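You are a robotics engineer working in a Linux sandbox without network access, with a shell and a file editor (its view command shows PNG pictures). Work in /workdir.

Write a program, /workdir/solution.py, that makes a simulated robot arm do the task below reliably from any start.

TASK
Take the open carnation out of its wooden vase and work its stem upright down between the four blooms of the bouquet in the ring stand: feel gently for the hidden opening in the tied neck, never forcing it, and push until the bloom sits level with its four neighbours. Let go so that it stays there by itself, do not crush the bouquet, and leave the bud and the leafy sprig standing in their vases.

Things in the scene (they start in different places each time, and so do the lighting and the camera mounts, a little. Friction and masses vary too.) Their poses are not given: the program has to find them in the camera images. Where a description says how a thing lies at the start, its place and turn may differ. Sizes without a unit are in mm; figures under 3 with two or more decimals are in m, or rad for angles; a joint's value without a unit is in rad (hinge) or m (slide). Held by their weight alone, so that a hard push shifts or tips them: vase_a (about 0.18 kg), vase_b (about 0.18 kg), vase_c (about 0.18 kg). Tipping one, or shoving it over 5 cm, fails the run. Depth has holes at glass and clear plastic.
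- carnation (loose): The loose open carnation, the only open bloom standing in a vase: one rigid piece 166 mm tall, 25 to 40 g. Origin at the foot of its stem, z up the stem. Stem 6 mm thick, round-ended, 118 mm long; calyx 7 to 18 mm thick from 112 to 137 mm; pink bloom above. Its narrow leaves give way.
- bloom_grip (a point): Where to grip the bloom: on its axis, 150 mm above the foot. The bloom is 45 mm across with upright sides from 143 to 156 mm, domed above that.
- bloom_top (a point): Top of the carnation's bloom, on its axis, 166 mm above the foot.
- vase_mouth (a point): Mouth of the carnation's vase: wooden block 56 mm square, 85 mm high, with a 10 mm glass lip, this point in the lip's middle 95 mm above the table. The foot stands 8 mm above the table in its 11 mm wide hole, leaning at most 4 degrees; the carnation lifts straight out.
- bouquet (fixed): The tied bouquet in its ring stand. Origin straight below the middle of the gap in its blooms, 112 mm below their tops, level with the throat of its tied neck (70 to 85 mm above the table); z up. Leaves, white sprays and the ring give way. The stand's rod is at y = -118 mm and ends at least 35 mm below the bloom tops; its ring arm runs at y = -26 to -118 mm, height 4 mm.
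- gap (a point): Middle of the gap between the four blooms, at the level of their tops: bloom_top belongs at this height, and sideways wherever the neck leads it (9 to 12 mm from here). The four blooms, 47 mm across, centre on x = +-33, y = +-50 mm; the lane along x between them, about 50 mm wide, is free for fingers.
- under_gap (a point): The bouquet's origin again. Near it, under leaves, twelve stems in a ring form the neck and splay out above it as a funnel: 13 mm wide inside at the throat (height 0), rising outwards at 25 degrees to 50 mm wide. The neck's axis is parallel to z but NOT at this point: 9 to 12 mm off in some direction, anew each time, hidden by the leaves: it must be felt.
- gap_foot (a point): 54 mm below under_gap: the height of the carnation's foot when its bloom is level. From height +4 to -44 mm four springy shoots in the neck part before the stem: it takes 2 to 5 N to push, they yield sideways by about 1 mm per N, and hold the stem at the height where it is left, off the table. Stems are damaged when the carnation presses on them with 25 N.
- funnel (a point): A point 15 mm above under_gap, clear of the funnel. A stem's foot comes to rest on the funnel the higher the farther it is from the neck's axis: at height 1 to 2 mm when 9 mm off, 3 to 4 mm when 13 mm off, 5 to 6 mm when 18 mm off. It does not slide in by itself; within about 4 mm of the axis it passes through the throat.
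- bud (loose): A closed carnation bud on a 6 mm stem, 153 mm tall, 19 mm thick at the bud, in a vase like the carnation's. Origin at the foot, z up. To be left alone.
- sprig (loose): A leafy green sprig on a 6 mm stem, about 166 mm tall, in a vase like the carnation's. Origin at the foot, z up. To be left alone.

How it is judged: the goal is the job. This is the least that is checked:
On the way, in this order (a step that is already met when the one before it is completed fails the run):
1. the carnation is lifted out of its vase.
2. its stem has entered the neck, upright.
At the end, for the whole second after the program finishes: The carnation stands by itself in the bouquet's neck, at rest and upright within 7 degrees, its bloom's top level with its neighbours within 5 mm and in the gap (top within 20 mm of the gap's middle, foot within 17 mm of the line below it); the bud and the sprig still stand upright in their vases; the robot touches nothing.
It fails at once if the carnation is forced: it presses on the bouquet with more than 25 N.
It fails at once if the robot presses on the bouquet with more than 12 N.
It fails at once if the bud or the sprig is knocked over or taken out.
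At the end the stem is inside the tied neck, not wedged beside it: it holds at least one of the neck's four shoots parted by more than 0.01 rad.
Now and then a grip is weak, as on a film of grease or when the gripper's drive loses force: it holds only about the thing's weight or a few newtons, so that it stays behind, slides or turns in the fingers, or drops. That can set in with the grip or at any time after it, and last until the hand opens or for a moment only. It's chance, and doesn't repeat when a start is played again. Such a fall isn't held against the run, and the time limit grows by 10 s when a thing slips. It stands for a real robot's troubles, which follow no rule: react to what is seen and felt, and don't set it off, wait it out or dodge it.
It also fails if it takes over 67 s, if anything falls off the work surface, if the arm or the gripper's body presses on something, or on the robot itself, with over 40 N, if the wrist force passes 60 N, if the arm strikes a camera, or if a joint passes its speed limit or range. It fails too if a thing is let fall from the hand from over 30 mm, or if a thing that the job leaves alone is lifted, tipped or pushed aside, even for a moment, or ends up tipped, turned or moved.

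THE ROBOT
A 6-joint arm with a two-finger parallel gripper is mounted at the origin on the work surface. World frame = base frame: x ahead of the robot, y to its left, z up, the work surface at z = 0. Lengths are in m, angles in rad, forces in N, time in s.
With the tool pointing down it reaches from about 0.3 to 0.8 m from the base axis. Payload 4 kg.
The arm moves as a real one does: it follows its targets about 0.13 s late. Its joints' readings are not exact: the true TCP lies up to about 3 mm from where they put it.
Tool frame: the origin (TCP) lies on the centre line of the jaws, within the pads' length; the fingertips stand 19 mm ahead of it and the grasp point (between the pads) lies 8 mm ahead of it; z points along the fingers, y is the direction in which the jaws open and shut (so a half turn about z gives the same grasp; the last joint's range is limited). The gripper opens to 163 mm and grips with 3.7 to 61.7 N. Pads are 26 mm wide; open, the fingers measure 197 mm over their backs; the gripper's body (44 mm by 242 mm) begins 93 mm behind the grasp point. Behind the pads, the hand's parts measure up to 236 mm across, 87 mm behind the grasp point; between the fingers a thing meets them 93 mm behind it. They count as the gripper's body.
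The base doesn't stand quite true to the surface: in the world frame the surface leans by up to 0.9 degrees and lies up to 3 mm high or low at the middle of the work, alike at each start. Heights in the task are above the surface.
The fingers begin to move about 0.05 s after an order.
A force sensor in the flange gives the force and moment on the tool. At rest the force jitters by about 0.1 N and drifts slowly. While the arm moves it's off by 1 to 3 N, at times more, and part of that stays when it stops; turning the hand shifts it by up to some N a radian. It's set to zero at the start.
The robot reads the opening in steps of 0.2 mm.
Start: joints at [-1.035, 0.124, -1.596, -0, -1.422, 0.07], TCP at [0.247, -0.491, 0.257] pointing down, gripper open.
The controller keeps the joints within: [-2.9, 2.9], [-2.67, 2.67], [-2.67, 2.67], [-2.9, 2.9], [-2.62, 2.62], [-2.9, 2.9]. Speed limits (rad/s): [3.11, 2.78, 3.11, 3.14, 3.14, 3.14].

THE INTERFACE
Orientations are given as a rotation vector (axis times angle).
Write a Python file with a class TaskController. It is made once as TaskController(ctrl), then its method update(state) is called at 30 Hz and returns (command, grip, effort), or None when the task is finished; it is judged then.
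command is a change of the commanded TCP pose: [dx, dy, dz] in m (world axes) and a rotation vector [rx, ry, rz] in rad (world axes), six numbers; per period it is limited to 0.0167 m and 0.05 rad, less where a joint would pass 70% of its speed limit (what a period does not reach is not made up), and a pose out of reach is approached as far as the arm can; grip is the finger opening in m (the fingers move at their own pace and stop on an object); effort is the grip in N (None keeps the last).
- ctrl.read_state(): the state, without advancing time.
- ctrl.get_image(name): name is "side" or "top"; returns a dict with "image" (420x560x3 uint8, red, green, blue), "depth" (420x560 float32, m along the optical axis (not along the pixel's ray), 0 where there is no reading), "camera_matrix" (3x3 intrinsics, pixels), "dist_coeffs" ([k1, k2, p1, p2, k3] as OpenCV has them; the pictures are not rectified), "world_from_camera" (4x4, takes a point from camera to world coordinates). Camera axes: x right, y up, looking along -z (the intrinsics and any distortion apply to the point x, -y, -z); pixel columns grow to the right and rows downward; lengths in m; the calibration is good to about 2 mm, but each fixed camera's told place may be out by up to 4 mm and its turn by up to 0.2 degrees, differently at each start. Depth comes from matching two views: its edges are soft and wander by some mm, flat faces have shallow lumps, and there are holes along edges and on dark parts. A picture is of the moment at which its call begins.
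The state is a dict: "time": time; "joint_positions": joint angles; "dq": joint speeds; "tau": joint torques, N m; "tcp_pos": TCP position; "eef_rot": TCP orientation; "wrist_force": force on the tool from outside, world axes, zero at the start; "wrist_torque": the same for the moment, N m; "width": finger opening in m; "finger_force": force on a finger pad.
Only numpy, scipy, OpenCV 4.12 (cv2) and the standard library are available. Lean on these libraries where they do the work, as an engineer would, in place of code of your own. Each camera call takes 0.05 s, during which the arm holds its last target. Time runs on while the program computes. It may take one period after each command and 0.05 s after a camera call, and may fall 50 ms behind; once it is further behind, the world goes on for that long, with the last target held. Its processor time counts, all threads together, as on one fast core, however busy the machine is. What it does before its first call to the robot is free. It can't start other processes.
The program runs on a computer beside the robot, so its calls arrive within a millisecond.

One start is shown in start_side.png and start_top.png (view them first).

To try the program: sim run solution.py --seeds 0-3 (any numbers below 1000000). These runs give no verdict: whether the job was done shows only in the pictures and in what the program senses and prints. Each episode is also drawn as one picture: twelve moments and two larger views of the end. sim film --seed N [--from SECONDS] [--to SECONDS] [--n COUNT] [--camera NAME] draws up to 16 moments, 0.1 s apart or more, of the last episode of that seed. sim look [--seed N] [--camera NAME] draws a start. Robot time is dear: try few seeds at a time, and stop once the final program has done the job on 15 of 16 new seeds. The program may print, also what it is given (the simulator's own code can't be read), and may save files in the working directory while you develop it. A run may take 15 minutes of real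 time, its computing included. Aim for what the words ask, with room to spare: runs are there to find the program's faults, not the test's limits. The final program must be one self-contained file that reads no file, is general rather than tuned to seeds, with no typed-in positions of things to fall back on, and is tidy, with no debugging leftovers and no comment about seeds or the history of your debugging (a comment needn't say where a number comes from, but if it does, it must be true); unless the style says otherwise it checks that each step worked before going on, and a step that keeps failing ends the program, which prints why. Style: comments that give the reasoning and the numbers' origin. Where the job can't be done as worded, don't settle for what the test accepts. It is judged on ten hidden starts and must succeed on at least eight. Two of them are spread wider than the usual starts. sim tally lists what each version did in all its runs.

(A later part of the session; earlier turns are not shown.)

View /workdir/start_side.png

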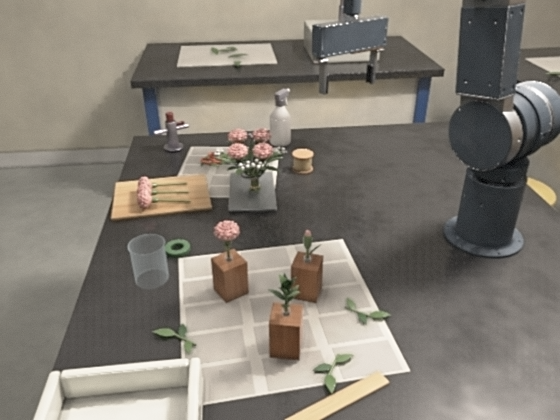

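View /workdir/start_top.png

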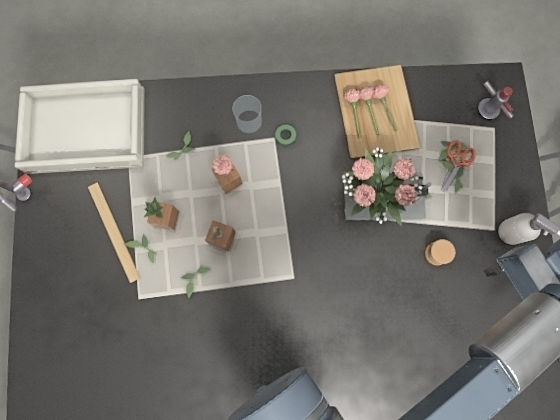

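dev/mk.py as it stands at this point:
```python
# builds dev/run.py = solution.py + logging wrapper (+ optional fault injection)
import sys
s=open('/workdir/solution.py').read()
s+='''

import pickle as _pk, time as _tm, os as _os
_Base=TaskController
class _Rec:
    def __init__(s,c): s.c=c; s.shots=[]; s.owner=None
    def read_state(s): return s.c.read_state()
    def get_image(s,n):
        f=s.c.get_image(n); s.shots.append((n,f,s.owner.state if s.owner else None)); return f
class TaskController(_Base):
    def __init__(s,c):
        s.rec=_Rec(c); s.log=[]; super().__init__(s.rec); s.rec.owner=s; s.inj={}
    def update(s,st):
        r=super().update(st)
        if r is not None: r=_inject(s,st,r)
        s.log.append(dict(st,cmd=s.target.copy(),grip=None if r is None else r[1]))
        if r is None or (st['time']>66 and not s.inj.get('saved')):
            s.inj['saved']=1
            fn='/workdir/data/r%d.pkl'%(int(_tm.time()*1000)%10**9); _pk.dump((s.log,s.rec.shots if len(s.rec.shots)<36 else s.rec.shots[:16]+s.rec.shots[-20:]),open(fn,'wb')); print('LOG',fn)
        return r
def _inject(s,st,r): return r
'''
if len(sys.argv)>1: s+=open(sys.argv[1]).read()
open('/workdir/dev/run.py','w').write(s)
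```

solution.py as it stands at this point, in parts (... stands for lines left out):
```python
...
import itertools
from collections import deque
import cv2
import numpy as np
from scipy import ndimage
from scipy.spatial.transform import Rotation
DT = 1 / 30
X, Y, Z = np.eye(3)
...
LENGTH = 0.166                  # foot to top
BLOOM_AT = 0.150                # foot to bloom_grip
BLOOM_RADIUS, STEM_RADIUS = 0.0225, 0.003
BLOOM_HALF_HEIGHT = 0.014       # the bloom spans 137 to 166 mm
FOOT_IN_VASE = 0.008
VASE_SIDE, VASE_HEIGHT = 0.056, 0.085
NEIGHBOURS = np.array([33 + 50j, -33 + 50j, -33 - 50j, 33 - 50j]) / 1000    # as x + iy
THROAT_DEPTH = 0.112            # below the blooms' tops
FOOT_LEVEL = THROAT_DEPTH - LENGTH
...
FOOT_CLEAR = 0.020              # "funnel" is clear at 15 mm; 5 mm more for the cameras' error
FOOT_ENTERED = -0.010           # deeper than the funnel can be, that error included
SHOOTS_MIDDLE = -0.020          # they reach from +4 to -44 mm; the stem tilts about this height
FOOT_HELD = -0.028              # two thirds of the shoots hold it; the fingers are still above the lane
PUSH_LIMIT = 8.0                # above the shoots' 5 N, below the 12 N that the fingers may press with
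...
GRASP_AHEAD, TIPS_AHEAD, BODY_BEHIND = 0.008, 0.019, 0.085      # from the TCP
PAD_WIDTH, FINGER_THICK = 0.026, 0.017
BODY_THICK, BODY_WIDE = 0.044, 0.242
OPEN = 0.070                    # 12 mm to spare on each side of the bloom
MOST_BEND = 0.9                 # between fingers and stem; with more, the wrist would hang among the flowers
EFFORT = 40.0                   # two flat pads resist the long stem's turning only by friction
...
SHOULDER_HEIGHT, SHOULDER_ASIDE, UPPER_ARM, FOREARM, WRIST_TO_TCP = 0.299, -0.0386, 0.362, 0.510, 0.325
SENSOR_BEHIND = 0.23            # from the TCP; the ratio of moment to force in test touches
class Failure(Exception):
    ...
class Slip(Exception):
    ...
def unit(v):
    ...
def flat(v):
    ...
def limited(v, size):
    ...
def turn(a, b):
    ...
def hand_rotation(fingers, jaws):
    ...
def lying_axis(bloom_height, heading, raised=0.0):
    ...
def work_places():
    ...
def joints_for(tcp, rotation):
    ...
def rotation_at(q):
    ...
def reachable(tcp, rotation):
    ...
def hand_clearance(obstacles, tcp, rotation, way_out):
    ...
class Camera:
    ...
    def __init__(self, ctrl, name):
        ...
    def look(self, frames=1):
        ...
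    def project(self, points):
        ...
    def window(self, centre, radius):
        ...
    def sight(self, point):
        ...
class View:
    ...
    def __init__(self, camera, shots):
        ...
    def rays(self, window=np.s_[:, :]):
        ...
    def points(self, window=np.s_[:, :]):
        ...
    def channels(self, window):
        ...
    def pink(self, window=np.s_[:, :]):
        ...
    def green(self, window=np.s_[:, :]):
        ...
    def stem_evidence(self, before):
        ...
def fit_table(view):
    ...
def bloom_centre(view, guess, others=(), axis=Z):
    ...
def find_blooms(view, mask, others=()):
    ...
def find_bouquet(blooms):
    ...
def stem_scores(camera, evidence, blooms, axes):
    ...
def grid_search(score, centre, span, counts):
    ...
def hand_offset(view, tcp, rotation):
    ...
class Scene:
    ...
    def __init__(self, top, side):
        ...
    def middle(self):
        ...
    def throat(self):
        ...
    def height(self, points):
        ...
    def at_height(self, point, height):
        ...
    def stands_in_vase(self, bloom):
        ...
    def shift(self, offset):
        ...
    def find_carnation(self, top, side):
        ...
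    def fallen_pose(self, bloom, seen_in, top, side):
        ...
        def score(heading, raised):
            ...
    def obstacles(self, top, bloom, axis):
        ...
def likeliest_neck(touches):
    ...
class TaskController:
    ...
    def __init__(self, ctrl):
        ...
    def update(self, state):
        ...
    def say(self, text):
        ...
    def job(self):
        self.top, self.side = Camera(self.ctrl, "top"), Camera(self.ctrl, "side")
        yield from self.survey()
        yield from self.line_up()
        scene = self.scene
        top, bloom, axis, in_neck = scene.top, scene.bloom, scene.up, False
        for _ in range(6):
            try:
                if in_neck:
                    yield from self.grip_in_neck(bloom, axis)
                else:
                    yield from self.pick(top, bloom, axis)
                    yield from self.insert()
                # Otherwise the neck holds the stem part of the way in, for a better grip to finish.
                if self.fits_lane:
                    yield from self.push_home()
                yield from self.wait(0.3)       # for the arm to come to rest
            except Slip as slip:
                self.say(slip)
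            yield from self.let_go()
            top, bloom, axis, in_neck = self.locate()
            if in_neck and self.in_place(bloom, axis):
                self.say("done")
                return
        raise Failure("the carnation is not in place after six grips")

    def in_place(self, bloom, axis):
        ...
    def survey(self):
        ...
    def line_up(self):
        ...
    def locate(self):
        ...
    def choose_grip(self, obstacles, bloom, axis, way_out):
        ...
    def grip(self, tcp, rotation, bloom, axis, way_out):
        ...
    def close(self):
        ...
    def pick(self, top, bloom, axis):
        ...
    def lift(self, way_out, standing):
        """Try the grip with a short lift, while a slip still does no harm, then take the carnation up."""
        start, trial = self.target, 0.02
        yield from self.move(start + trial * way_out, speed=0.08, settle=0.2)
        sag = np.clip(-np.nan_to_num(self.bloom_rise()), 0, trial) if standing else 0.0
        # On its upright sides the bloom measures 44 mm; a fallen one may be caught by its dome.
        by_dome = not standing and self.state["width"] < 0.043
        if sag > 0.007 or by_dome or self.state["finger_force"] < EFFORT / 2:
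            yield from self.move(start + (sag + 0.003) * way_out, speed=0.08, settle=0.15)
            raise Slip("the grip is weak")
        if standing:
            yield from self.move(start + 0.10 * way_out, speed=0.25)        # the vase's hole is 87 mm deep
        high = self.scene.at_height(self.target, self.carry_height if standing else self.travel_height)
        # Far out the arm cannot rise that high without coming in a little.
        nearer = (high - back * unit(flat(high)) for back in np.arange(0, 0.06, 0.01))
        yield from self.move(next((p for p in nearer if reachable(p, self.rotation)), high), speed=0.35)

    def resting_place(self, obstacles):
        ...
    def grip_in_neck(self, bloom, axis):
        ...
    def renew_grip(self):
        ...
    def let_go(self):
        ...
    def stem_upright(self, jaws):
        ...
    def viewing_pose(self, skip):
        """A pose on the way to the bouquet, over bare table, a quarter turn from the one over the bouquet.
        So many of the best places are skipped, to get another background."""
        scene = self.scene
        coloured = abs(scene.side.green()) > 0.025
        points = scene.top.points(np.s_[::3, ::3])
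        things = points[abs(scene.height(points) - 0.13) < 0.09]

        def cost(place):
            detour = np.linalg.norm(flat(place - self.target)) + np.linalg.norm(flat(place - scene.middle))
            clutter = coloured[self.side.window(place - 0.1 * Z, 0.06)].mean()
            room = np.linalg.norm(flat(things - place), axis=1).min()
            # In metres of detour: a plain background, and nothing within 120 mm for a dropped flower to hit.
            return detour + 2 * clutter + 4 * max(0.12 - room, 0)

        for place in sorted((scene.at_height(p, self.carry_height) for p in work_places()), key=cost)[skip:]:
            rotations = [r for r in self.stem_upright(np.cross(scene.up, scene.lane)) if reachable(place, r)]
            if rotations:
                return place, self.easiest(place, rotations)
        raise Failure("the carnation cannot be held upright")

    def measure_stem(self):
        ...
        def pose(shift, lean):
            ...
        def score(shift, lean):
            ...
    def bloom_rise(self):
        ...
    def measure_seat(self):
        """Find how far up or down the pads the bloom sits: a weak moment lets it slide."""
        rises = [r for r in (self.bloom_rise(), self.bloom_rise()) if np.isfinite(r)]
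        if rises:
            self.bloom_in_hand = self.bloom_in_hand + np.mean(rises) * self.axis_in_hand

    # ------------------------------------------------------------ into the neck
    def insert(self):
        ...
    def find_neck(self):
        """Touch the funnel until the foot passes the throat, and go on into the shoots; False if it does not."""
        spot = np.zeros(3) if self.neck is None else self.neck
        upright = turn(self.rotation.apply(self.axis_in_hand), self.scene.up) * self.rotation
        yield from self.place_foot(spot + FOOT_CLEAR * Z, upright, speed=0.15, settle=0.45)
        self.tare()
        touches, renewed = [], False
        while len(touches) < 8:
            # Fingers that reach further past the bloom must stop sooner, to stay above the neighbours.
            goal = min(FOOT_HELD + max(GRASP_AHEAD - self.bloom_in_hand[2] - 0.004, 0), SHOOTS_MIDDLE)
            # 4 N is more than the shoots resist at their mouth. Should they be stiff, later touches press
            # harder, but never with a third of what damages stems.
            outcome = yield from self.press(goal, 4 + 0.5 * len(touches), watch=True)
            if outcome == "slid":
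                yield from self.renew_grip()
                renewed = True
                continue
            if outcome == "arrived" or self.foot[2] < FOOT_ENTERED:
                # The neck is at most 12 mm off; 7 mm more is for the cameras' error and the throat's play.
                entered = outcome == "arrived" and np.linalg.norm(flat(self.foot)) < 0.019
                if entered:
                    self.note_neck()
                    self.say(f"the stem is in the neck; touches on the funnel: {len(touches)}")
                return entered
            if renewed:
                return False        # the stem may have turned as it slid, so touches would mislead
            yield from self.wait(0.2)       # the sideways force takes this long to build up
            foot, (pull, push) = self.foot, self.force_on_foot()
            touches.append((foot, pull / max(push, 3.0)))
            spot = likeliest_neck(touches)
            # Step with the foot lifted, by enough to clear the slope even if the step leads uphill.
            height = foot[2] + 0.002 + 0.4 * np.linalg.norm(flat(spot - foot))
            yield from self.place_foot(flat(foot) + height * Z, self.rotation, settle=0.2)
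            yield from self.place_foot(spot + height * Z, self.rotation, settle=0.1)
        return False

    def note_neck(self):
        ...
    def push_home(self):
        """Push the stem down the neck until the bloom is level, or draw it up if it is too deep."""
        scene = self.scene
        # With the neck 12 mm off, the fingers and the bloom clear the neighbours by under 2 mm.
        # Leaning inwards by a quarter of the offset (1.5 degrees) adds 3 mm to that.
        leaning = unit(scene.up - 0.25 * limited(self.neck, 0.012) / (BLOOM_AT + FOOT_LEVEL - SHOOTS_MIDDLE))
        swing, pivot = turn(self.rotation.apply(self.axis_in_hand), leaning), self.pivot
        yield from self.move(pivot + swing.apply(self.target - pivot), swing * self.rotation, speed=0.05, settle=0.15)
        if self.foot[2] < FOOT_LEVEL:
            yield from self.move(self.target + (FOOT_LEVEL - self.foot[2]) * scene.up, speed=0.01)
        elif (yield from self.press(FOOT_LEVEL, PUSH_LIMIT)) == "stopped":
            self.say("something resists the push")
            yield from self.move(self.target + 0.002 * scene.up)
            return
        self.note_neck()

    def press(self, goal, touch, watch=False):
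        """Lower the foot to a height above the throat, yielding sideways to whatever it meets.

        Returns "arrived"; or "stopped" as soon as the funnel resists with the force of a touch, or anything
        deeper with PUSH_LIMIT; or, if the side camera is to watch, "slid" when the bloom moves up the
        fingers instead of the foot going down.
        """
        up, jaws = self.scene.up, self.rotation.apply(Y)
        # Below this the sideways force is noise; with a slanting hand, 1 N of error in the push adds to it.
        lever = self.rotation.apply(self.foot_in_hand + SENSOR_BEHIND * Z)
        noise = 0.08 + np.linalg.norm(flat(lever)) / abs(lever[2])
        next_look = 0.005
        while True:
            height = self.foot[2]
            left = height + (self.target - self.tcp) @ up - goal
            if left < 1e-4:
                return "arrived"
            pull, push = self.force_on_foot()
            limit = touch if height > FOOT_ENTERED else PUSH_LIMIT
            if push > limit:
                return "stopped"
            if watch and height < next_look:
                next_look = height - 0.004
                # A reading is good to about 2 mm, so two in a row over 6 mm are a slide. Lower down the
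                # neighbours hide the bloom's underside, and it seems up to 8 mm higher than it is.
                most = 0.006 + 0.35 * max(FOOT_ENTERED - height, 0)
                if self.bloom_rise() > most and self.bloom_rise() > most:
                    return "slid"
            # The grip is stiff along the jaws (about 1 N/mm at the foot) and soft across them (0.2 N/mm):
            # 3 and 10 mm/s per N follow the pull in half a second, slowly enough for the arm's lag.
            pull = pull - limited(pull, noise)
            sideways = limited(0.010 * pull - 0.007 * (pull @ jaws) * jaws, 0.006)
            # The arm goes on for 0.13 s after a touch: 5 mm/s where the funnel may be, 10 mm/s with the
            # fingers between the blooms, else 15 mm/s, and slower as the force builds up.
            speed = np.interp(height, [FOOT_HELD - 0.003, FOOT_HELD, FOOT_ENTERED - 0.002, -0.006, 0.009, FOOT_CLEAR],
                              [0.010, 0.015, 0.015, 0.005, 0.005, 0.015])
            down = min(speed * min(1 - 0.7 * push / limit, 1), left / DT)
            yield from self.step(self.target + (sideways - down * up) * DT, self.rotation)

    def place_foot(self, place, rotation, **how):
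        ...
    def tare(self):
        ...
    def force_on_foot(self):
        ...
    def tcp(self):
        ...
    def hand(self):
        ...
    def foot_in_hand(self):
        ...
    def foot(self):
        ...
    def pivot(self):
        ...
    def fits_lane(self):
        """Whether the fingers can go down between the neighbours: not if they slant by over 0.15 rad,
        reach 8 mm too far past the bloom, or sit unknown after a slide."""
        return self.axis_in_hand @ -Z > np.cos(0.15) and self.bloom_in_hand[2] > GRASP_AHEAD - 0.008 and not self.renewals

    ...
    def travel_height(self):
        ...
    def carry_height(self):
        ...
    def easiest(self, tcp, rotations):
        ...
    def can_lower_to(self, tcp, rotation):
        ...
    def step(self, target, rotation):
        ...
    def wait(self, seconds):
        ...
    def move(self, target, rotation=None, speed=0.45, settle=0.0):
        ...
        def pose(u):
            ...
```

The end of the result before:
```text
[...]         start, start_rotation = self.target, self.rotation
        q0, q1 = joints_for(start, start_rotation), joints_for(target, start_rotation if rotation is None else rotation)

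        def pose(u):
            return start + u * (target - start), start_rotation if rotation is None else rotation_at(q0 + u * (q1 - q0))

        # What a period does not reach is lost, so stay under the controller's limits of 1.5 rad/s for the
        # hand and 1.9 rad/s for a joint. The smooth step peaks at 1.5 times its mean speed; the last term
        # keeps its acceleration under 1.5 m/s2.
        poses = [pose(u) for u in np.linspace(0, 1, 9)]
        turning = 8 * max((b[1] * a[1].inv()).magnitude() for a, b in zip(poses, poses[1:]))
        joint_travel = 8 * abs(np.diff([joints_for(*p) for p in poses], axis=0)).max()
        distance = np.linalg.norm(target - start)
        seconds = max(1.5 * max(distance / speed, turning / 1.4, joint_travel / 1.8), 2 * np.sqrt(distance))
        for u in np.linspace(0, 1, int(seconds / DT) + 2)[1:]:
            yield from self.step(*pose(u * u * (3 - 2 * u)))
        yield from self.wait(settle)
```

```bash
cd /workdir; python3 - <<'E'
s=open('solution.py').read()
def rep(a,b):
    global s
    assert s.count(a)==1,(s.count(a),a); s=s.replace(a,b)
rep("                # Otherwise the neck holds the stem part of the way in, for a better grip to finish.\n","                # An awkward grip leaves the stem part of the way in, for the next grip to finish.\n")
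rep('''            # The grip is stiff along the jaws (about 1 N/mm at the foot) and soft across them (0.2 N/mm):
            # 3 and 10 mm/s per N follow the pull in half a second, slowly enough for the arm's lag.''','''            # The grip is soft across the jaws (0.2 N/mm at the foot) and several times stiffer along them:
            # 10 and 3 mm/s per N follow the pull in about half a second, slowly enough for the arm's lag.''')
rep('''            # 4 N is more than the shoots resist at their mouth. Should they be stiff, later touches press
            # harder, but never with a third of what damages stems.''','''            # At their mouth the shoots resisted test touches with under 3 N. In case they are stiffer,
            # each touch presses a little harder, from 4 N to 7.5 N; 25 N would damage the stems.''')
rep('''        return self.axis_in_hand @ -Z > np.cos(0.15) and self.bloom_in_hand[2] > GRASP_AHEAD - 0.008 and not self.renewals''','''        straight = self.axis_in_hand @ -Z > np.cos(0.15)
        return straight and self.bloom_in_hand[2] > GRASP_AHEAD - 0.008 and not self.renewals''')
rep("        So many of the best places are skipped, to get another background.","        Skipping some of the best places gives the stem another background.")
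rep("        self.note_neck()\n\n    def press","        self.note_neck()\n\n    def press")
open('solution.py','w').write(s)
E
cat dev/dbg.py > /tmp/j.py; cat >> /tmp/j.py <<'E'
FOOT_HELD=-0.020
_p=TaskController.press
def _pr(s,goal,touch,watch=False):
    r=yield from _p(s,goal,touch,watch)
    if r=='stopped' and 't' not in s.inj: s.inj['t']=1; return 'slid'
    return r
TaskController.press=_pr
E
python3 dev/mk.py /tmp/j.py; sim run dev/run.py --seeds 5
```

```text
seed 5: ran (37.63 s)
  peaks (forces smoothed over 0.04 s; joint_speed as a share of its limit): {'wrist_N': 5.27, 'joint_speed': 0.44}
  printed:
      4.2 s    grip [0.62  0.229 0.168] fingers [ 0.    0.01 -1.  ] jaws [1.   0.04 0.  ] clear 0.065
      9.6 s    stem: place [0.36 0.11 0.37] bloom [1.9 0.1 8. ] lean -0.1 contrast 2.20 ylean -0.0
     11.7 s    stem: place [ 0.48 -0.07  0.37] bloom [ 1.7 -2.4  8. ] lean -0.1 contrast 1.38 ylean -0.7
     16.7 s  the bloom slides in the fingers: gripping it anew
     19.3 s  the stem is in the neck; touches on the funnel: 0
     19.6 s    let go: foot [ -1.2  -2.3 -19.8] rises -0 1 2 0 -5 -5 -0 -1 -0 1
     23.3 s    located [ 0.475 -0.069  0.205] rel [-4.2 -2.2 33.3] axis [-0.01  0.02  1.  ] c=1.38
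     23.3 s  the bloom is +33.3 mm from level, 5 mm from the middle, and leans about 2 degrees
     32.1 s    let go: foot [ -3.2  -5.7 -53.8] rises 
     36.0 s    located [ 0.476 -0.074  0.172] rel [-3.2 -7.2  0.2] axis [ 0.   -0.01  1.  ] c=1.38
     36.0 s  the bloom is +0.3 mm from level, 8 mm from the middle, and leans about 0 degrees
     36.0 s  done
    LOG /workdir/data/r221731134.pkl
seed 5 drawn, picture: /workdir/pics/film_40_5.png
1 run
```

```bash
cd /workdir; awk 'length>120{print FNR": "length}' solution.py; md5sum solution.py; sim run solution.py --seeds 100-107
```

```text
6485d5aac3415ef290a3ea88d45e1adc  solution.py
seed 100: ran (39.48 s)
  peaks (forces smoothed over 0.04 s; joint_speed as a share of its limit): {'wrist_N': 2.35, 'joint_speed': 0.55}
  printed:
     22.4 s  the stem is in the neck; touches on the funnel: 0
     28.2 s  the bloom is +7.2 mm from level, 4 mm from the middle, and leans about 1 degrees
     37.8 s  the bloom is -0.3 mm from level, 6 mm from the middle, and leans about 1 degrees
     37.8 s  done
seed 101: ran (40.97 s)
  peaks (forces smoothed over 0.04 s; joint_speed as a share of its limit): {'wrist_N': 9.64, 'joint_speed': 0.38}
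  printed:
     25.7 s  the stem is in the neck; touches on the funnel: 2
     31.6 s  the bloom is +4.3 mm from level, 7 mm from the middle, and leans about 3 degrees
     39.3 s  the bloom is +0.6 mm from level, 7 mm from the middle, and leans about 2 degrees
     39.3 s  done
seed 102: ran (41.43 s)
  peaks (forces smoothed over 0.04 s; joint_speed as a share of its limit): {'wrist_N': 7.16, 'joint_speed': 0.54}
  printed:
     27.3 s  the stem is in the neck; touches on the funnel: 3
     32.7 s  the bloom is +5.3 mm from level, 6 mm from the middle, and leans about 2 degrees
     39.8 s  the bloom is -0.8 mm from level, 7 mm from the middle, and leans about 3 degrees
     39.8 s  done
seed 103: ran (27.97 s)
  peaks (forces smoothed over 0.04 s; joint_speed as a share of its limit): {'wrist_N': 2.22, 'joint_speed': 0.37}
  printed:
     20.4 s  the stem is in the neck; touches on the funnel: 0
     26.3 s  the bloom is -1.4 mm from level, 14 mm from the middle, and leans about 4 degrees
     26.3 s  done
seed 104: ran (31.05 s)
  peaks (forces smoothed over 0.04 s; joint_speed as a share of its limit): {'wrist_N': 8.84, 'joint_speed': 0.5}
  printed:
     23.3 s  the stem is in the neck; touches on the funnel: 1
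     29.4 s  the bloom is -0.3 mm from level, 5 mm from the middle, and leans about 3 degrees
     29.4 s  done
seed 105: ran (31.45 s)
  peaks (forces smoothed over 0.04 s; joint_speed as a share of its limit): {'wrist_N': 4.62, 'joint_speed': 0.39}
  printed:
     22.6 s  the stem is in the neck; touches on the funnel: 1
     29.8 s  the bloom is +0.4 mm from level, 7 mm from the middle, and leans about 3 degrees
     29.8 s  done
seed 106: ran (39.1 s)
  peaks (forces smoothed over 0.04 s; joint_speed as a share of its limit): {'wrist_N': 2.13, 'joint_speed': 0.41}
  printed:
      6.9 s  the grip is weak
     31.4 s  the stem is in the neck; touches on the funnel: 0
     37.5 s  the bloom is -0.9 mm from level, 7 mm from the middle, and leans about 2 degrees
     37.5 s  done
seed 107: ran (29.85 s)
  peaks (forces smoothed over 0.04 s; joint_speed as a share of its limit): {'wrist_N': 6.44, 'joint_speed': 0.38}
  printed:
     22.3 s  the stem is in the neck; touches on the funnel: 1
     28.2 s  the bloom is +0.4 mm from level, 10 mm from the middle, and leans about 1 degrees
     28.2 s  done
seed 100 drawn, picture: /workdir/pics/film_48_100.png
seed 101 drawn, picture: /workdir/pics/film_48_101.png
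seed 102 drawn, picture: /workdir/pics/film_48_102.png
seed 103 drawn, picture: /workdir/pics/film_48_103.png
seed 104 drawn, picture: /workdir/pics/film_48_104.png
seed 105 drawn, picture: /workdir/pics/film_48_105.png
seed 106 drawn, picture: /workdir/pics/film_48_106.png
seed 107 drawn, picture: /workdir/pics/film_48_107.png
8 run
```

```bash
cd /workdir; python3 dev/mk.py dev/dbg.py; sim run dev/run.py --seeds 100,102
```

View /workdir/pics/film_48_101.png

```text
seed 100: ran (32.27 s)
  peaks (forces smoothed over 0.04 s; joint_speed as a share of its limit): {'wrist_N': 7.52, 'joint_speed': 0.56}
  printed:
      4.4 s    grip [0.55  0.384 0.167] fingers [ 0.    0.01 -1.  ] jaws [ 1.  -0.1  0. ] clear 0.067
     10.5 s    stem: place [0.38 0.04 0.38] bloom [ 3.  -0.7  8. ] lean 0.9 contrast 2.00 ylean -0.2
     12.6 s    stem: place [ 0.5  -0.16  0.37] bloom [ 3.  -0.7  8. ] lean 0.7 contrast 1.15 ylean -0.6
               touch [-1.2  0.   1.9] [-0.41  0.21] -> [-9.5  4.5]
               touch [-9.6  1.8 -0.5] [0.29 0.18] -> [-7.  5.]
     24.8 s  the stem is in the neck; touches on the funnel: 2
     27.9 s    let go: foot [ -3.7   9.7 -53.7] rises -5 2 2 -1 -1 -2 0 0 -1 -1 -4 -4 -8
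     30.6 s    located [ 0.494 -0.149  0.175] rel [-3.7  7.7 -1.3] axis [-0.01 -0.02  1.  ] c=1.15
     30.6 s  the bloom is -1.4 mm from level, 9 mm from the middle, and leans about 1 degrees
     30.6 s  done
    LOG /workdir/data/r222352114.pkl
seed 102: ran (41.43 s)
  peaks (forces smoothed over 0.04 s; joint_speed as a share of its limit): {'wrist_N': 7.16, 'joint_speed': 0.54}
  printed:
      4.1 s    grip [0.553 0.051 0.173] fingers [ 0.    0.01 -1.  ] jaws [ 1.   -0.06  0.  ] clear 0.053
     10.0 s    stem: place [ 0.64 -0.13  0.38] bloom [-3.3  0.8  8. ] lean 0.5 contrast 1.04 ylean -0.1
     12.1 s    stem: place [ 0.45 -0.21  0.39] bloom [-3.3  1.8  8. ] lean 0.5 contrast 1.00 ylean -0.3
               touch [ 0.3 -0.1 -2. ] [-0.1  -0.01] -> [-8.5 -1. ]
               touch [-7.2 -1.5  0.2] [ 0.36 -0.04] -> [ 4.5 -7. ]
               touch [ 6.1 -5.3 -4.6] [0.66 0.06] -> [10. -4.]
     27.3 s  the stem is in the neck; touches on the funnel: 3
     30.4 s    let go: foot [ 12.    2.4 -53.8] rises -4 -3 -5 -0 -0 1 1 0 -1 1 1 2 3 3 3 2
     32.7 s    located [ 0.457 -0.204  0.19 ] rel [6.3 0.5 5.4] axis [-0.04 -0.02  1.  ] c=1.00
     32.7 s  the bloom is +5.3 mm from level, 6 mm from the middle, and leans about 2 degrees
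     37.4 s    let go: foot [ 11.8   2.4 -53.4] rises 
     39.8 s    located [ 0.457 -0.201  0.184] rel [ 6.   3.2 -0.8] axis [-0.05  0.    1.  ] c=1.00
     39.8 s  the bloom is -0.8 mm from level, 7 mm from the middle, and leans about 3 degrees
     39.8 s  done
    LOG /workdir/data/r222369737.pkl
seed 100 drawn, picture: /workdir/pics/film_50_100.png
seed 102 drawn, picture: /workdir/pics/film_50_102.png
2 run
```

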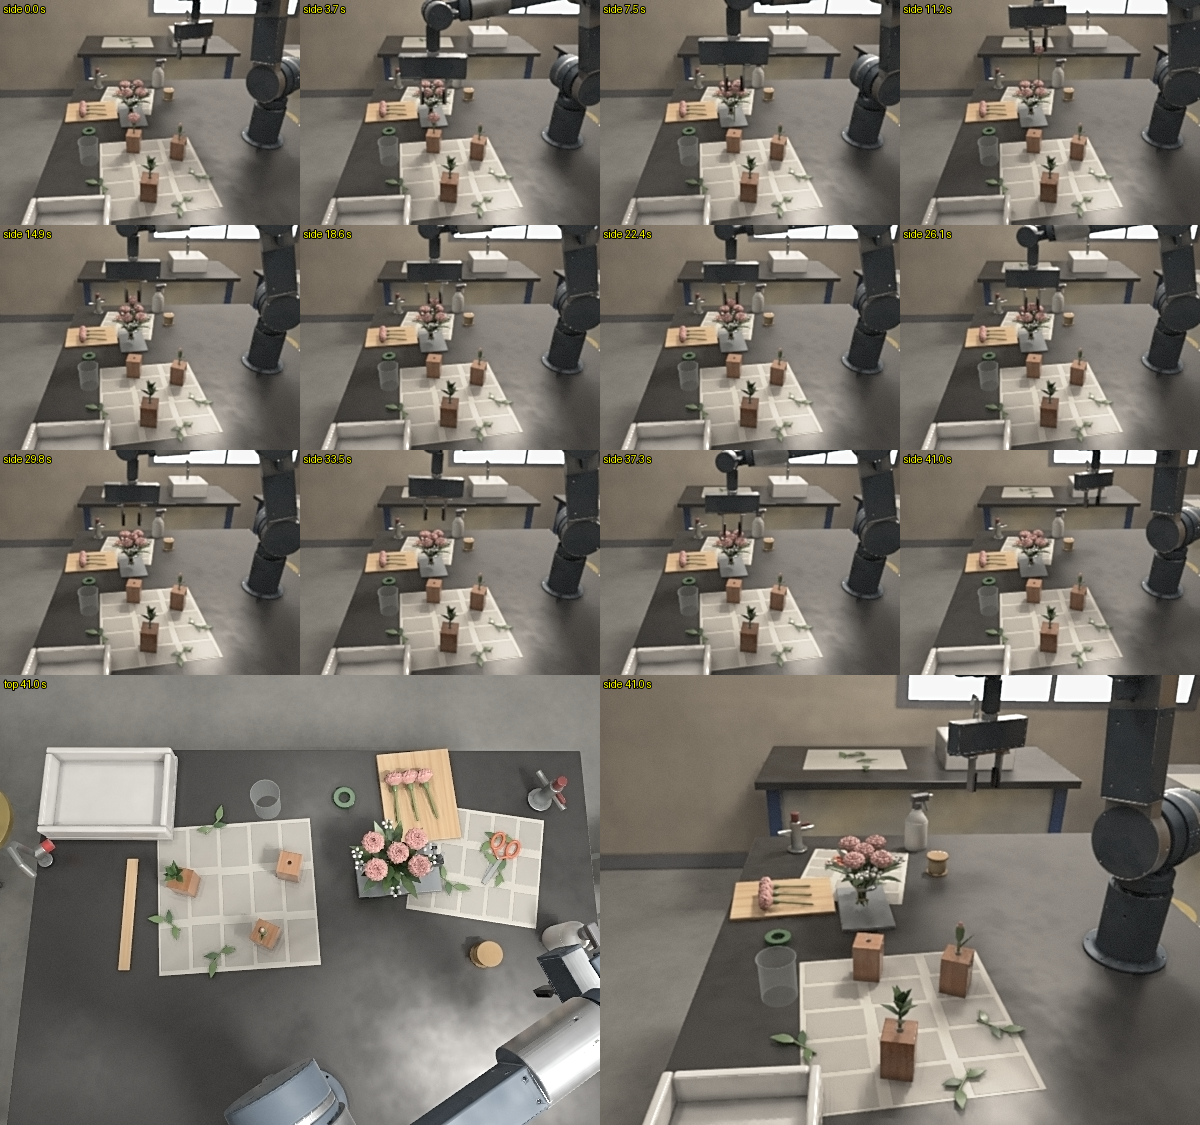

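```bash
cd /workdir; python3 - <<'E'
s=open('solution.py').read()
def rep(a,b):
    global s
    assert s.count(a)==1,(s.count(a),a); s=s.replace(a,b)
rep('''        start, trial = self.target, 0.02
        yield from self.move(start + trial * way_out, speed=0.08, settle=0.2)
        sag = np.clip(-np.nan_to_num(self.bloom_rise()), 0, trial) if standing else 0.0
''','''        start, trial = self.target, 0.02
        before = self.bloom_rise() if standing else np.nan      # the camera's own error cancels in the difference
        yield from self.move(start + trial * way_out, speed=0.08, settle=0.2)
        sag = np.clip(np.nan_to_num(before - self.bloom_rise()), 0, trial)
''')
rep('''        if rises:
            self.bloom_in_hand = self.bloom_in_hand + np.mean(rises) * self.axis_in_hand
''','''        if rises:
            # The first 4 mm are as likely the camera's error as a slide, and count half.
            rise = np.mean(rises) - np.clip(np.mean(rises), -0.004, 0.004) / 2
            self.bloom_in_hand = self.bloom_in_hand + rise * self.axis_in_hand
''')
rep('''                # A reading is good to about 2 mm, so two in a row over 6 mm are a slide. Lower down the
                # neighbours hide the bloom's underside, and it seems up to 8 mm higher than it is.
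                most = 0.006 +''','''                # Without a slide readings stay within about 4 mm, so two in a row over 7 mm are one. Lower down
                # the neighbours hide the bloom's underside, and it seems up to 8 mm higher than it is.
                most = 0.007 +''')
open('solution.py','w').write(s)
E
awk 'length>120{print FNR": "length}' solution.py; md5sum solution.py; sim run solution.py --seeds 200-207
```

```text
d4845c505f8167d4616da4ec0576f0c0  solution.py
seed 200: ran (29.15 s)
  peaks (forces smoothed over 0.04 s; joint_speed as a share of its limit): {'wrist_N': 2.03, 'joint_speed': 0.42}
  printed:
     20.6 s  the stem is in the neck; touches on the funnel: 0
     27.5 s  the bloom is +0.5 mm from level, 5 mm from the middle, and leans about 3 degrees
     27.5 s  done
seed 201: ran (30.13 s)
  peaks (forces smoothed over 0.04 s; joint_speed as a share of its limit): {'wrist_N': 10.57, 'joint_speed': 0.39}
  printed:
     22.7 s  the stem is in the neck; touches on the funnel: 1
     28.5 s  the bloom is -1.1 mm from level, 10 mm from the middle, and leans about 1 degrees
     28.5 s  done
seed 202: ran (31.98 s)
  peaks (forces smoothed over 0.04 s; joint_speed as a share of its limit): {'wrist_N': 7.0, 'joint_speed': 0.4}
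  printed:
     24.7 s  the stem is in the neck; touches on the funnel: 2
     30.3 s  the bloom is -1.8 mm from level, 5 mm from the middle, and leans about 3 degrees
     30.3 s  done
seed 203: ran (42.72 s)
  peaks (forces smoothed over 0.04 s; joint_speed as a share of its limit): {'wrist_N': 5.49, 'joint_speed': 0.48}
  printed:
      7.1 s  the grip is weak
     33.9 s  the stem is in the neck; touches on the funnel: 1
     41.1 s  the bloom is -1.5 mm from level, 16 mm from the middle, and leans about 3 degrees
     41.1 s  done
seed 204: ran (33.92 s)
  peaks (forces smoothed over 0.04 s; joint_speed as a share of its limit): {'wrist_N': 6.54, 'joint_speed': 0.45}
  printed:
     25.3 s  the stem is in the neck; touches on the funnel: 2
     32.3 s  the bloom is -0.3 mm from level, 9 mm from the middle, and leans about 3 degrees
     32.3 s  done
seed 205: ran (33.58 s)
  peaks (forces smoothed over 0.04 s; joint_speed as a share of its limit): {'wrist_N': 9.66, 'joint_speed': 0.42}
  printed:
     25.0 s  the stem is in the neck; touches on the funnel: 2
     31.9 s  the bloom is +1.5 mm from level, 5 mm from the middle, and leans about 3 degrees
     31.9 s  done
seed 206: ran (32.9 s)
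  peaks (forces smoothed over 0.04 s; joint_speed as a share of its limit): {'wrist_N': 6.5, 'joint_speed': 0.45}
  printed:
     25.2 s  the stem is in the neck; touches on the funnel: 2
     31.2 s  the bloom is -0.2 mm from level, 6 mm from the middle, and leans about 2 degrees
     31.2 s  done
seed 207: ran (36.3 s)
  peaks (forces smoothed over 0.04 s; joint_speed as a share of its limit): {'wrist_N': 6.76, 'joint_speed': 0.42}
  printed:
     29.0 s  the stem is in the neck; touches on the funnel: 4
     34.6 s  the bloom is +1.7 mm from level, 6 mm from the middle, and leans about 2 degrees
     34.6 s  done
seed 200 drawn, picture: /workdir/pics/film_58_200.png
seed 201 drawn, picture: /workdir/pics/film_58_201.png
seed 202 drawn, picture: /workdir/pics/film_58_202.png
seed 203 drawn, picture: /workdir/pics/film_58_203.png
seed 204 drawn, picture: /workdir/pics/film_58_204.png
seed 205 drawn, picture: /workdir/pics/film_58_205.png
seed 206 drawn, picture: /workdir/pics/film_58_206.png
seed 207 drawn, picture: /workdir/pics/film_58_207.png
8 run
```

```bash
cd /workdir; sim run solution.py --seeds 208-215; python3 - <<'E'
import cv2,glob,numpy as np
T=[]
for s in range(200,216):
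    f=sorted(glob.glob(f'/workdir/pics/film_*_{s}.png'))[-1]; im=cv2.imread(f)[675:]
    t=np.hstack([im[90:340,130:520],im[120:420,760:1010][:250]]).copy(); cv2.putText(t,str(s),(4,18),0,.6,(0,255,255),2); T.append(t)
T+= [T[0]*0]*2
cv2.imwrite('/workdir/pics/ends.png',np.vstack([np.hstack(T[i:i+3]) for i in range(0,18,3)]))
E
```

View /workdir/pics/ends.png

```text
seed 208: ran (29.92 s)
  peaks (forces smoothed over 0.04 s; joint_speed as a share of its limit): {'wrist_N': 3.42, 'joint_speed': 0.39}
  printed:
     20.9 s  the stem is in the neck; touches on the funnel: 0
     28.3 s  the bloom is +0.9 mm from level, 8 mm from the middle, and leans about 0 degrees
     28.3 s  done
seed 209: ran (28.18 s)
  peaks (forces smoothed over 0.04 s; joint_speed as a share of its limit): {'wrist_N': 1.58, 'joint_speed': 0.51}
  printed:
     19.8 s  the stem is in the neck; touches on the funnel: 0
     26.5 s  the bloom is -1.6 mm from level, 5 mm from the middle, and leans about 2 degrees
     26.5 s  done
seed 210: ran (30.9 s)
  peaks (forces smoothed over 0.04 s; joint_speed as a share of its limit): {'wrist_N': 6.94, 'joint_speed': 0.45}
  printed:
     23.1 s  the stem is in the neck; touches on the funnel: 1
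     29.2 s  the bloom is -1.1 mm from level, 11 mm from the middle, and leans about 3 degrees
     29.2 s  done
seed 211: ran (30.43 s)
  peaks (forces smoothed over 0.04 s; joint_speed as a share of its limit): {'wrist_N': 4.51, 'joint_speed': 0.4}
  printed:
     22.8 s  the stem is in the neck; touches on the funnel: 1
     28.8 s  the bloom is -0.5 mm from level, 4 mm from the middle, and leans about 4 degrees
     28.8 s  done
seed 212: ran (27.75 s)
  peaks (forces smoothed over 0.04 s; joint_speed as a share of its limit): {'wrist_N': 2.55, 'joint_speed': 0.34}
  printed:
     20.2 s  the stem is in the neck; touches on the funnel: 0
     26.1 s  the bloom is +1.8 mm from level, 6 mm from the middle, and leans about 2 degrees
     26.1 s  done
seed 213: ran (33.65 s)
  peaks (forces smoothed over 0.04 s; joint_speed as a share of its limit): {'wrist_N': 6.23, 'joint_speed': 0.5}
  printed:
     24.8 s  the stem is in the neck; touches on the funnel: 2
     32.0 s  the bloom is +1.9 mm from level, 8 mm from the middle, and leans about 3 degrees
     32.0 s  done
seed 214: ran (28.38 s)
  peaks (forces smoothed over 0.04 s; joint_speed as a share of its limit): {'wrist_N': 2.73, 'joint_speed': 0.45}
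  printed:
     20.8 s  the stem is in the neck; touches on the funnel: 0
     26.7 s  the bloom is -0.3 mm from level, 10 mm from the middle, and leans about 1 degrees
     26.7 s  done
seed 215: ran (29.92 s)
  peaks (forces smoothed over 0.04 s; joint_speed as a share of its limit): {'wrist_N': 4.09, 'joint_speed': 0.35}
  printed:
     22.5 s  the stem is in the neck; touches on the funnel: 1
     28.3 s  the bloom is +0.9 mm from level, 9 mm from the middle, and leans about 4 degrees
     28.3 s  done
seed 208 drawn, picture: /workdir/pics/film_66_208.png
seed 209 drawn, picture: /workdir/pics/film_66_209.png
seed 210 drawn, picture: /workdir/pics/film_66_210.png
seed 211 drawn, picture: /workdir/pics/film_66_211.png
seed 212 drawn, picture: /workdir/pics/film_66_212.png
seed 213 drawn, picture: /workdir/pics/film_66_213.png
seed 214 drawn, picture: /workdir/pics/film_66_214.png
seed 215 drawn, picture: /workdir/pics/film_66_215.png
8 run
```

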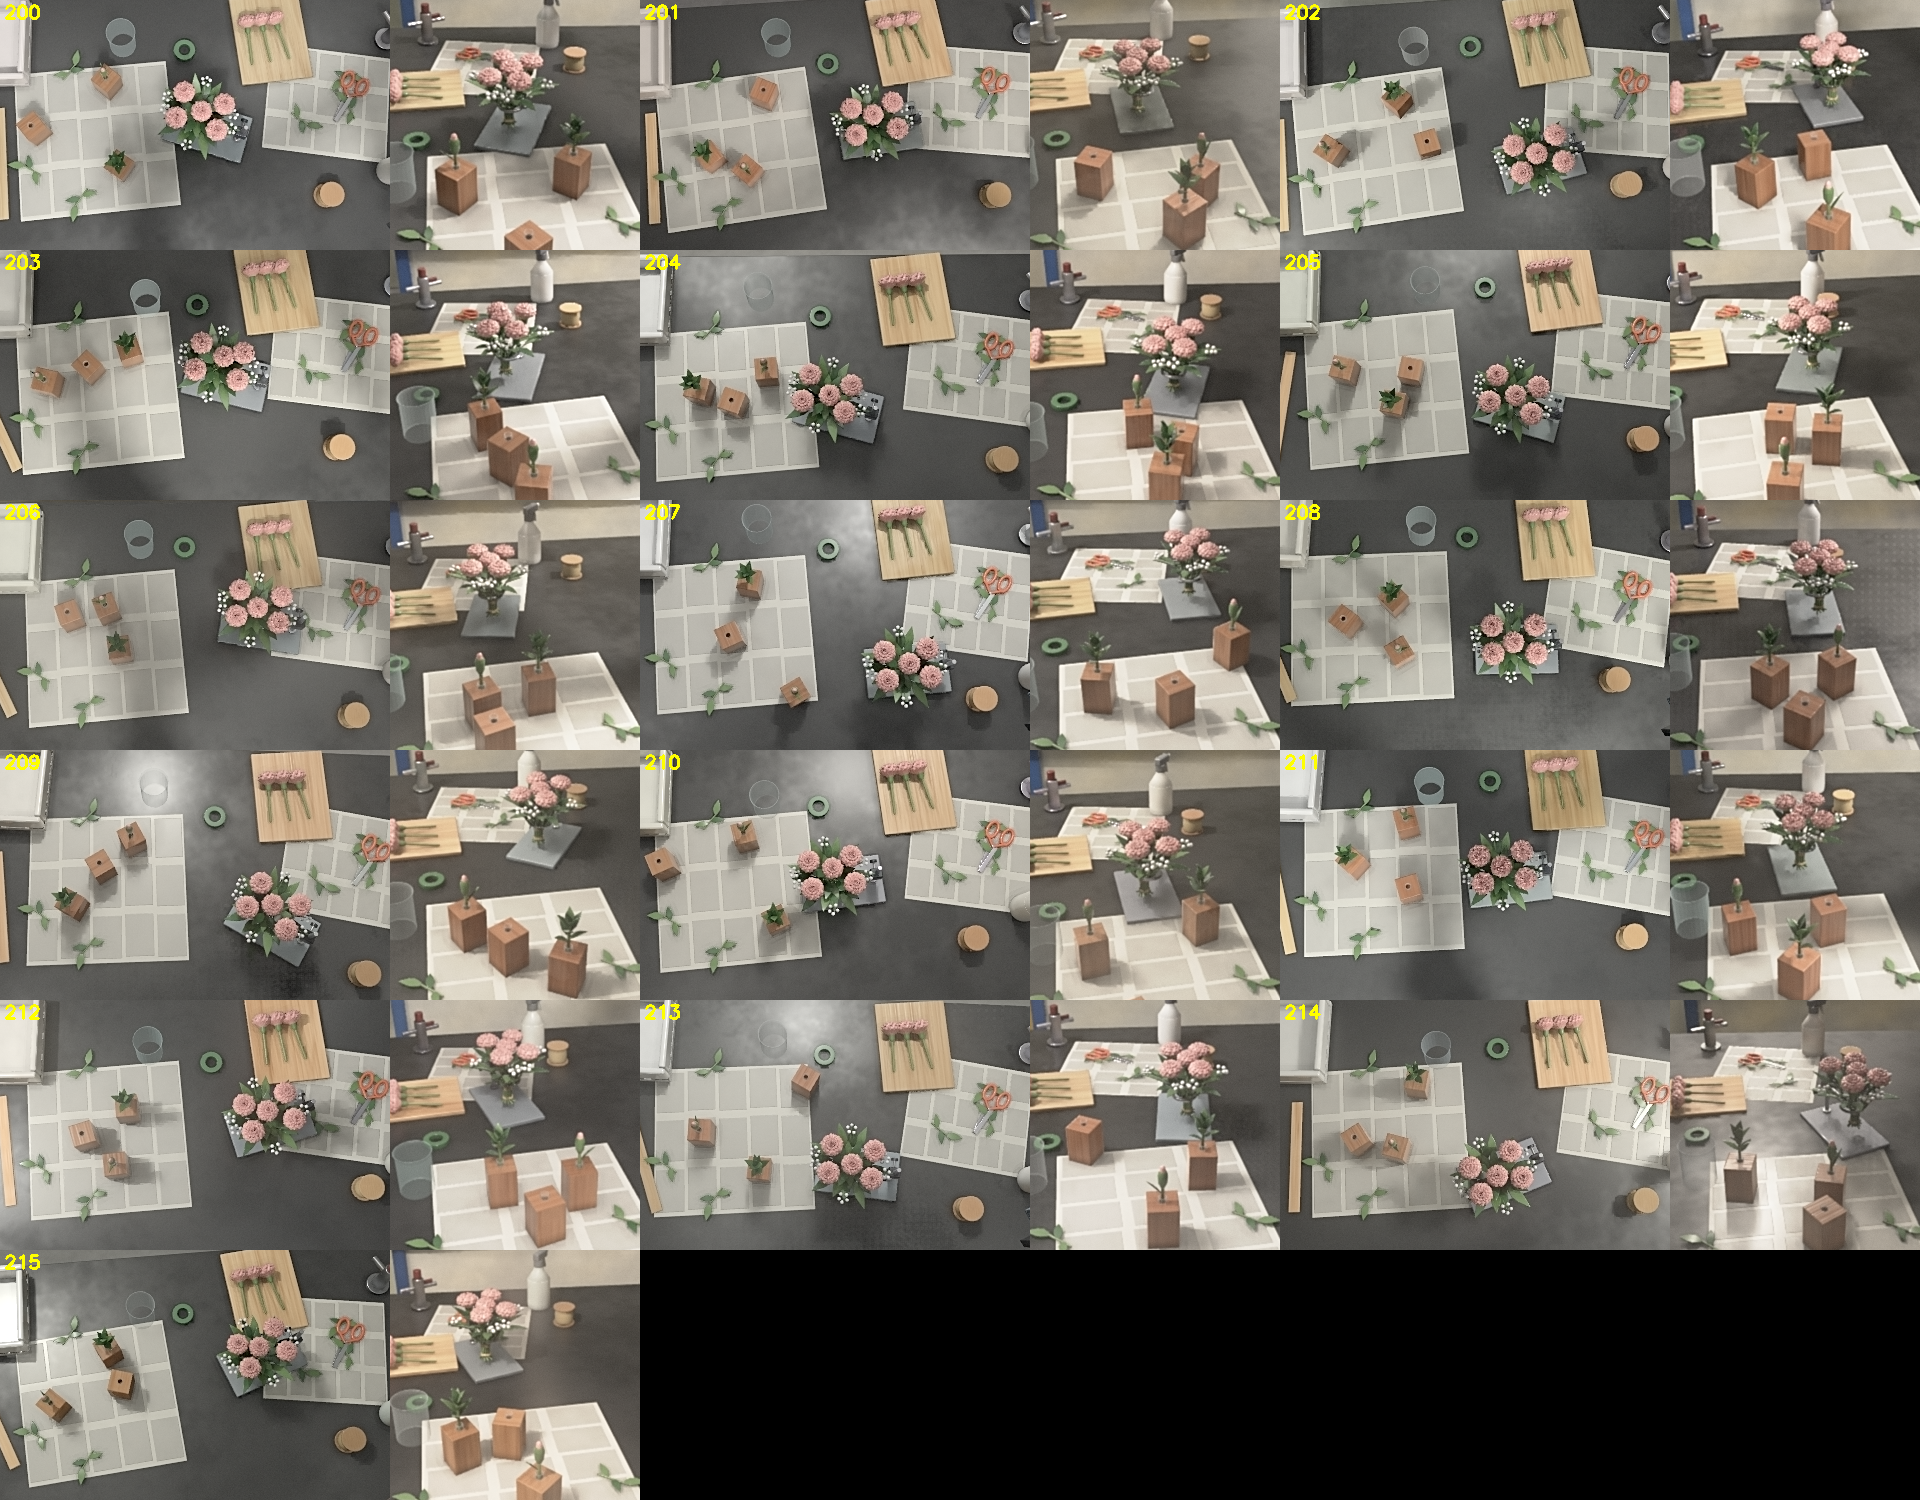

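```bash
cd /workdir && md5sum solution.py && wc -l solution.py && sim tally
```

```text
d4845c505f8167d4616da4ec0576f0c0  solution.py
1025 solution.py
versions 1-11: 30 runs
version 12, dev/run.py: 1 runs, on seeds 18; peak wrist force 8 N, highest fall 0 mm, largest shift of a thing to be left alone 1 mm
version 13, dev/run.py: 1 runs, on seeds 17; peak wrist force 8 N, highest fall 65 mm, largest shift of a thing to be left alone 33 mm
version 14, dev/run.py: 1 runs, on seeds 17; peak wrist force 15 N, highest fall 107 mm, largest shift of a thing to be left alone 1 mm
version 15, dev/run.py: 2 runs, on seeds 3,17; peak wrist force 8 N, highest fall 0 mm, largest shift of a thing to be left alone 2 mm
version 16, dev/run.py: 1 runs, on seeds 3; peak wrist force 17 N, highest fall 0 mm, largest shift of a thing to be left alone 7 mm
version 17, dev/run.py: 1 runs, on seeds 12; peak wrist force 7 N, highest fall 0 mm, largest shift of a thing to be left alone 0 mm
version 18, dev/run.py: 1 runs, on seeds 3; peak wrist force 3 N, highest fall 0 mm, largest shift of a thing to be left alone 2 mm
version 19, dev/run.py: 1 runs, on seeds 3; peak wrist force 5 N, highest fall 0 mm, largest shift of a thing to be left alone 2 mm
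version 20, dev/run.py: 1 runs, on seeds 5; peak wrist force 5 N, highest fall 1 mm, largest shift of a thing to be left alone 1 mm
version 21, solution.py: 8 runs, on seeds 100-107; peak wrist force 10 N, highest fall 0 mm, largest shift of a thing to be left alone 1 mm
version 22, dev/run.py: 2 runs, on seeds 100,102; peak wrist force 8 N, highest fall 0 mm, largest shift of a thing to be left alone 1 mm
version 23, solution.py as it stands: 16 runs, on seeds 200-215; peak wrist force 11 N, highest fall 0 mm, largest shift of a thing to be left alone 2 mm
```

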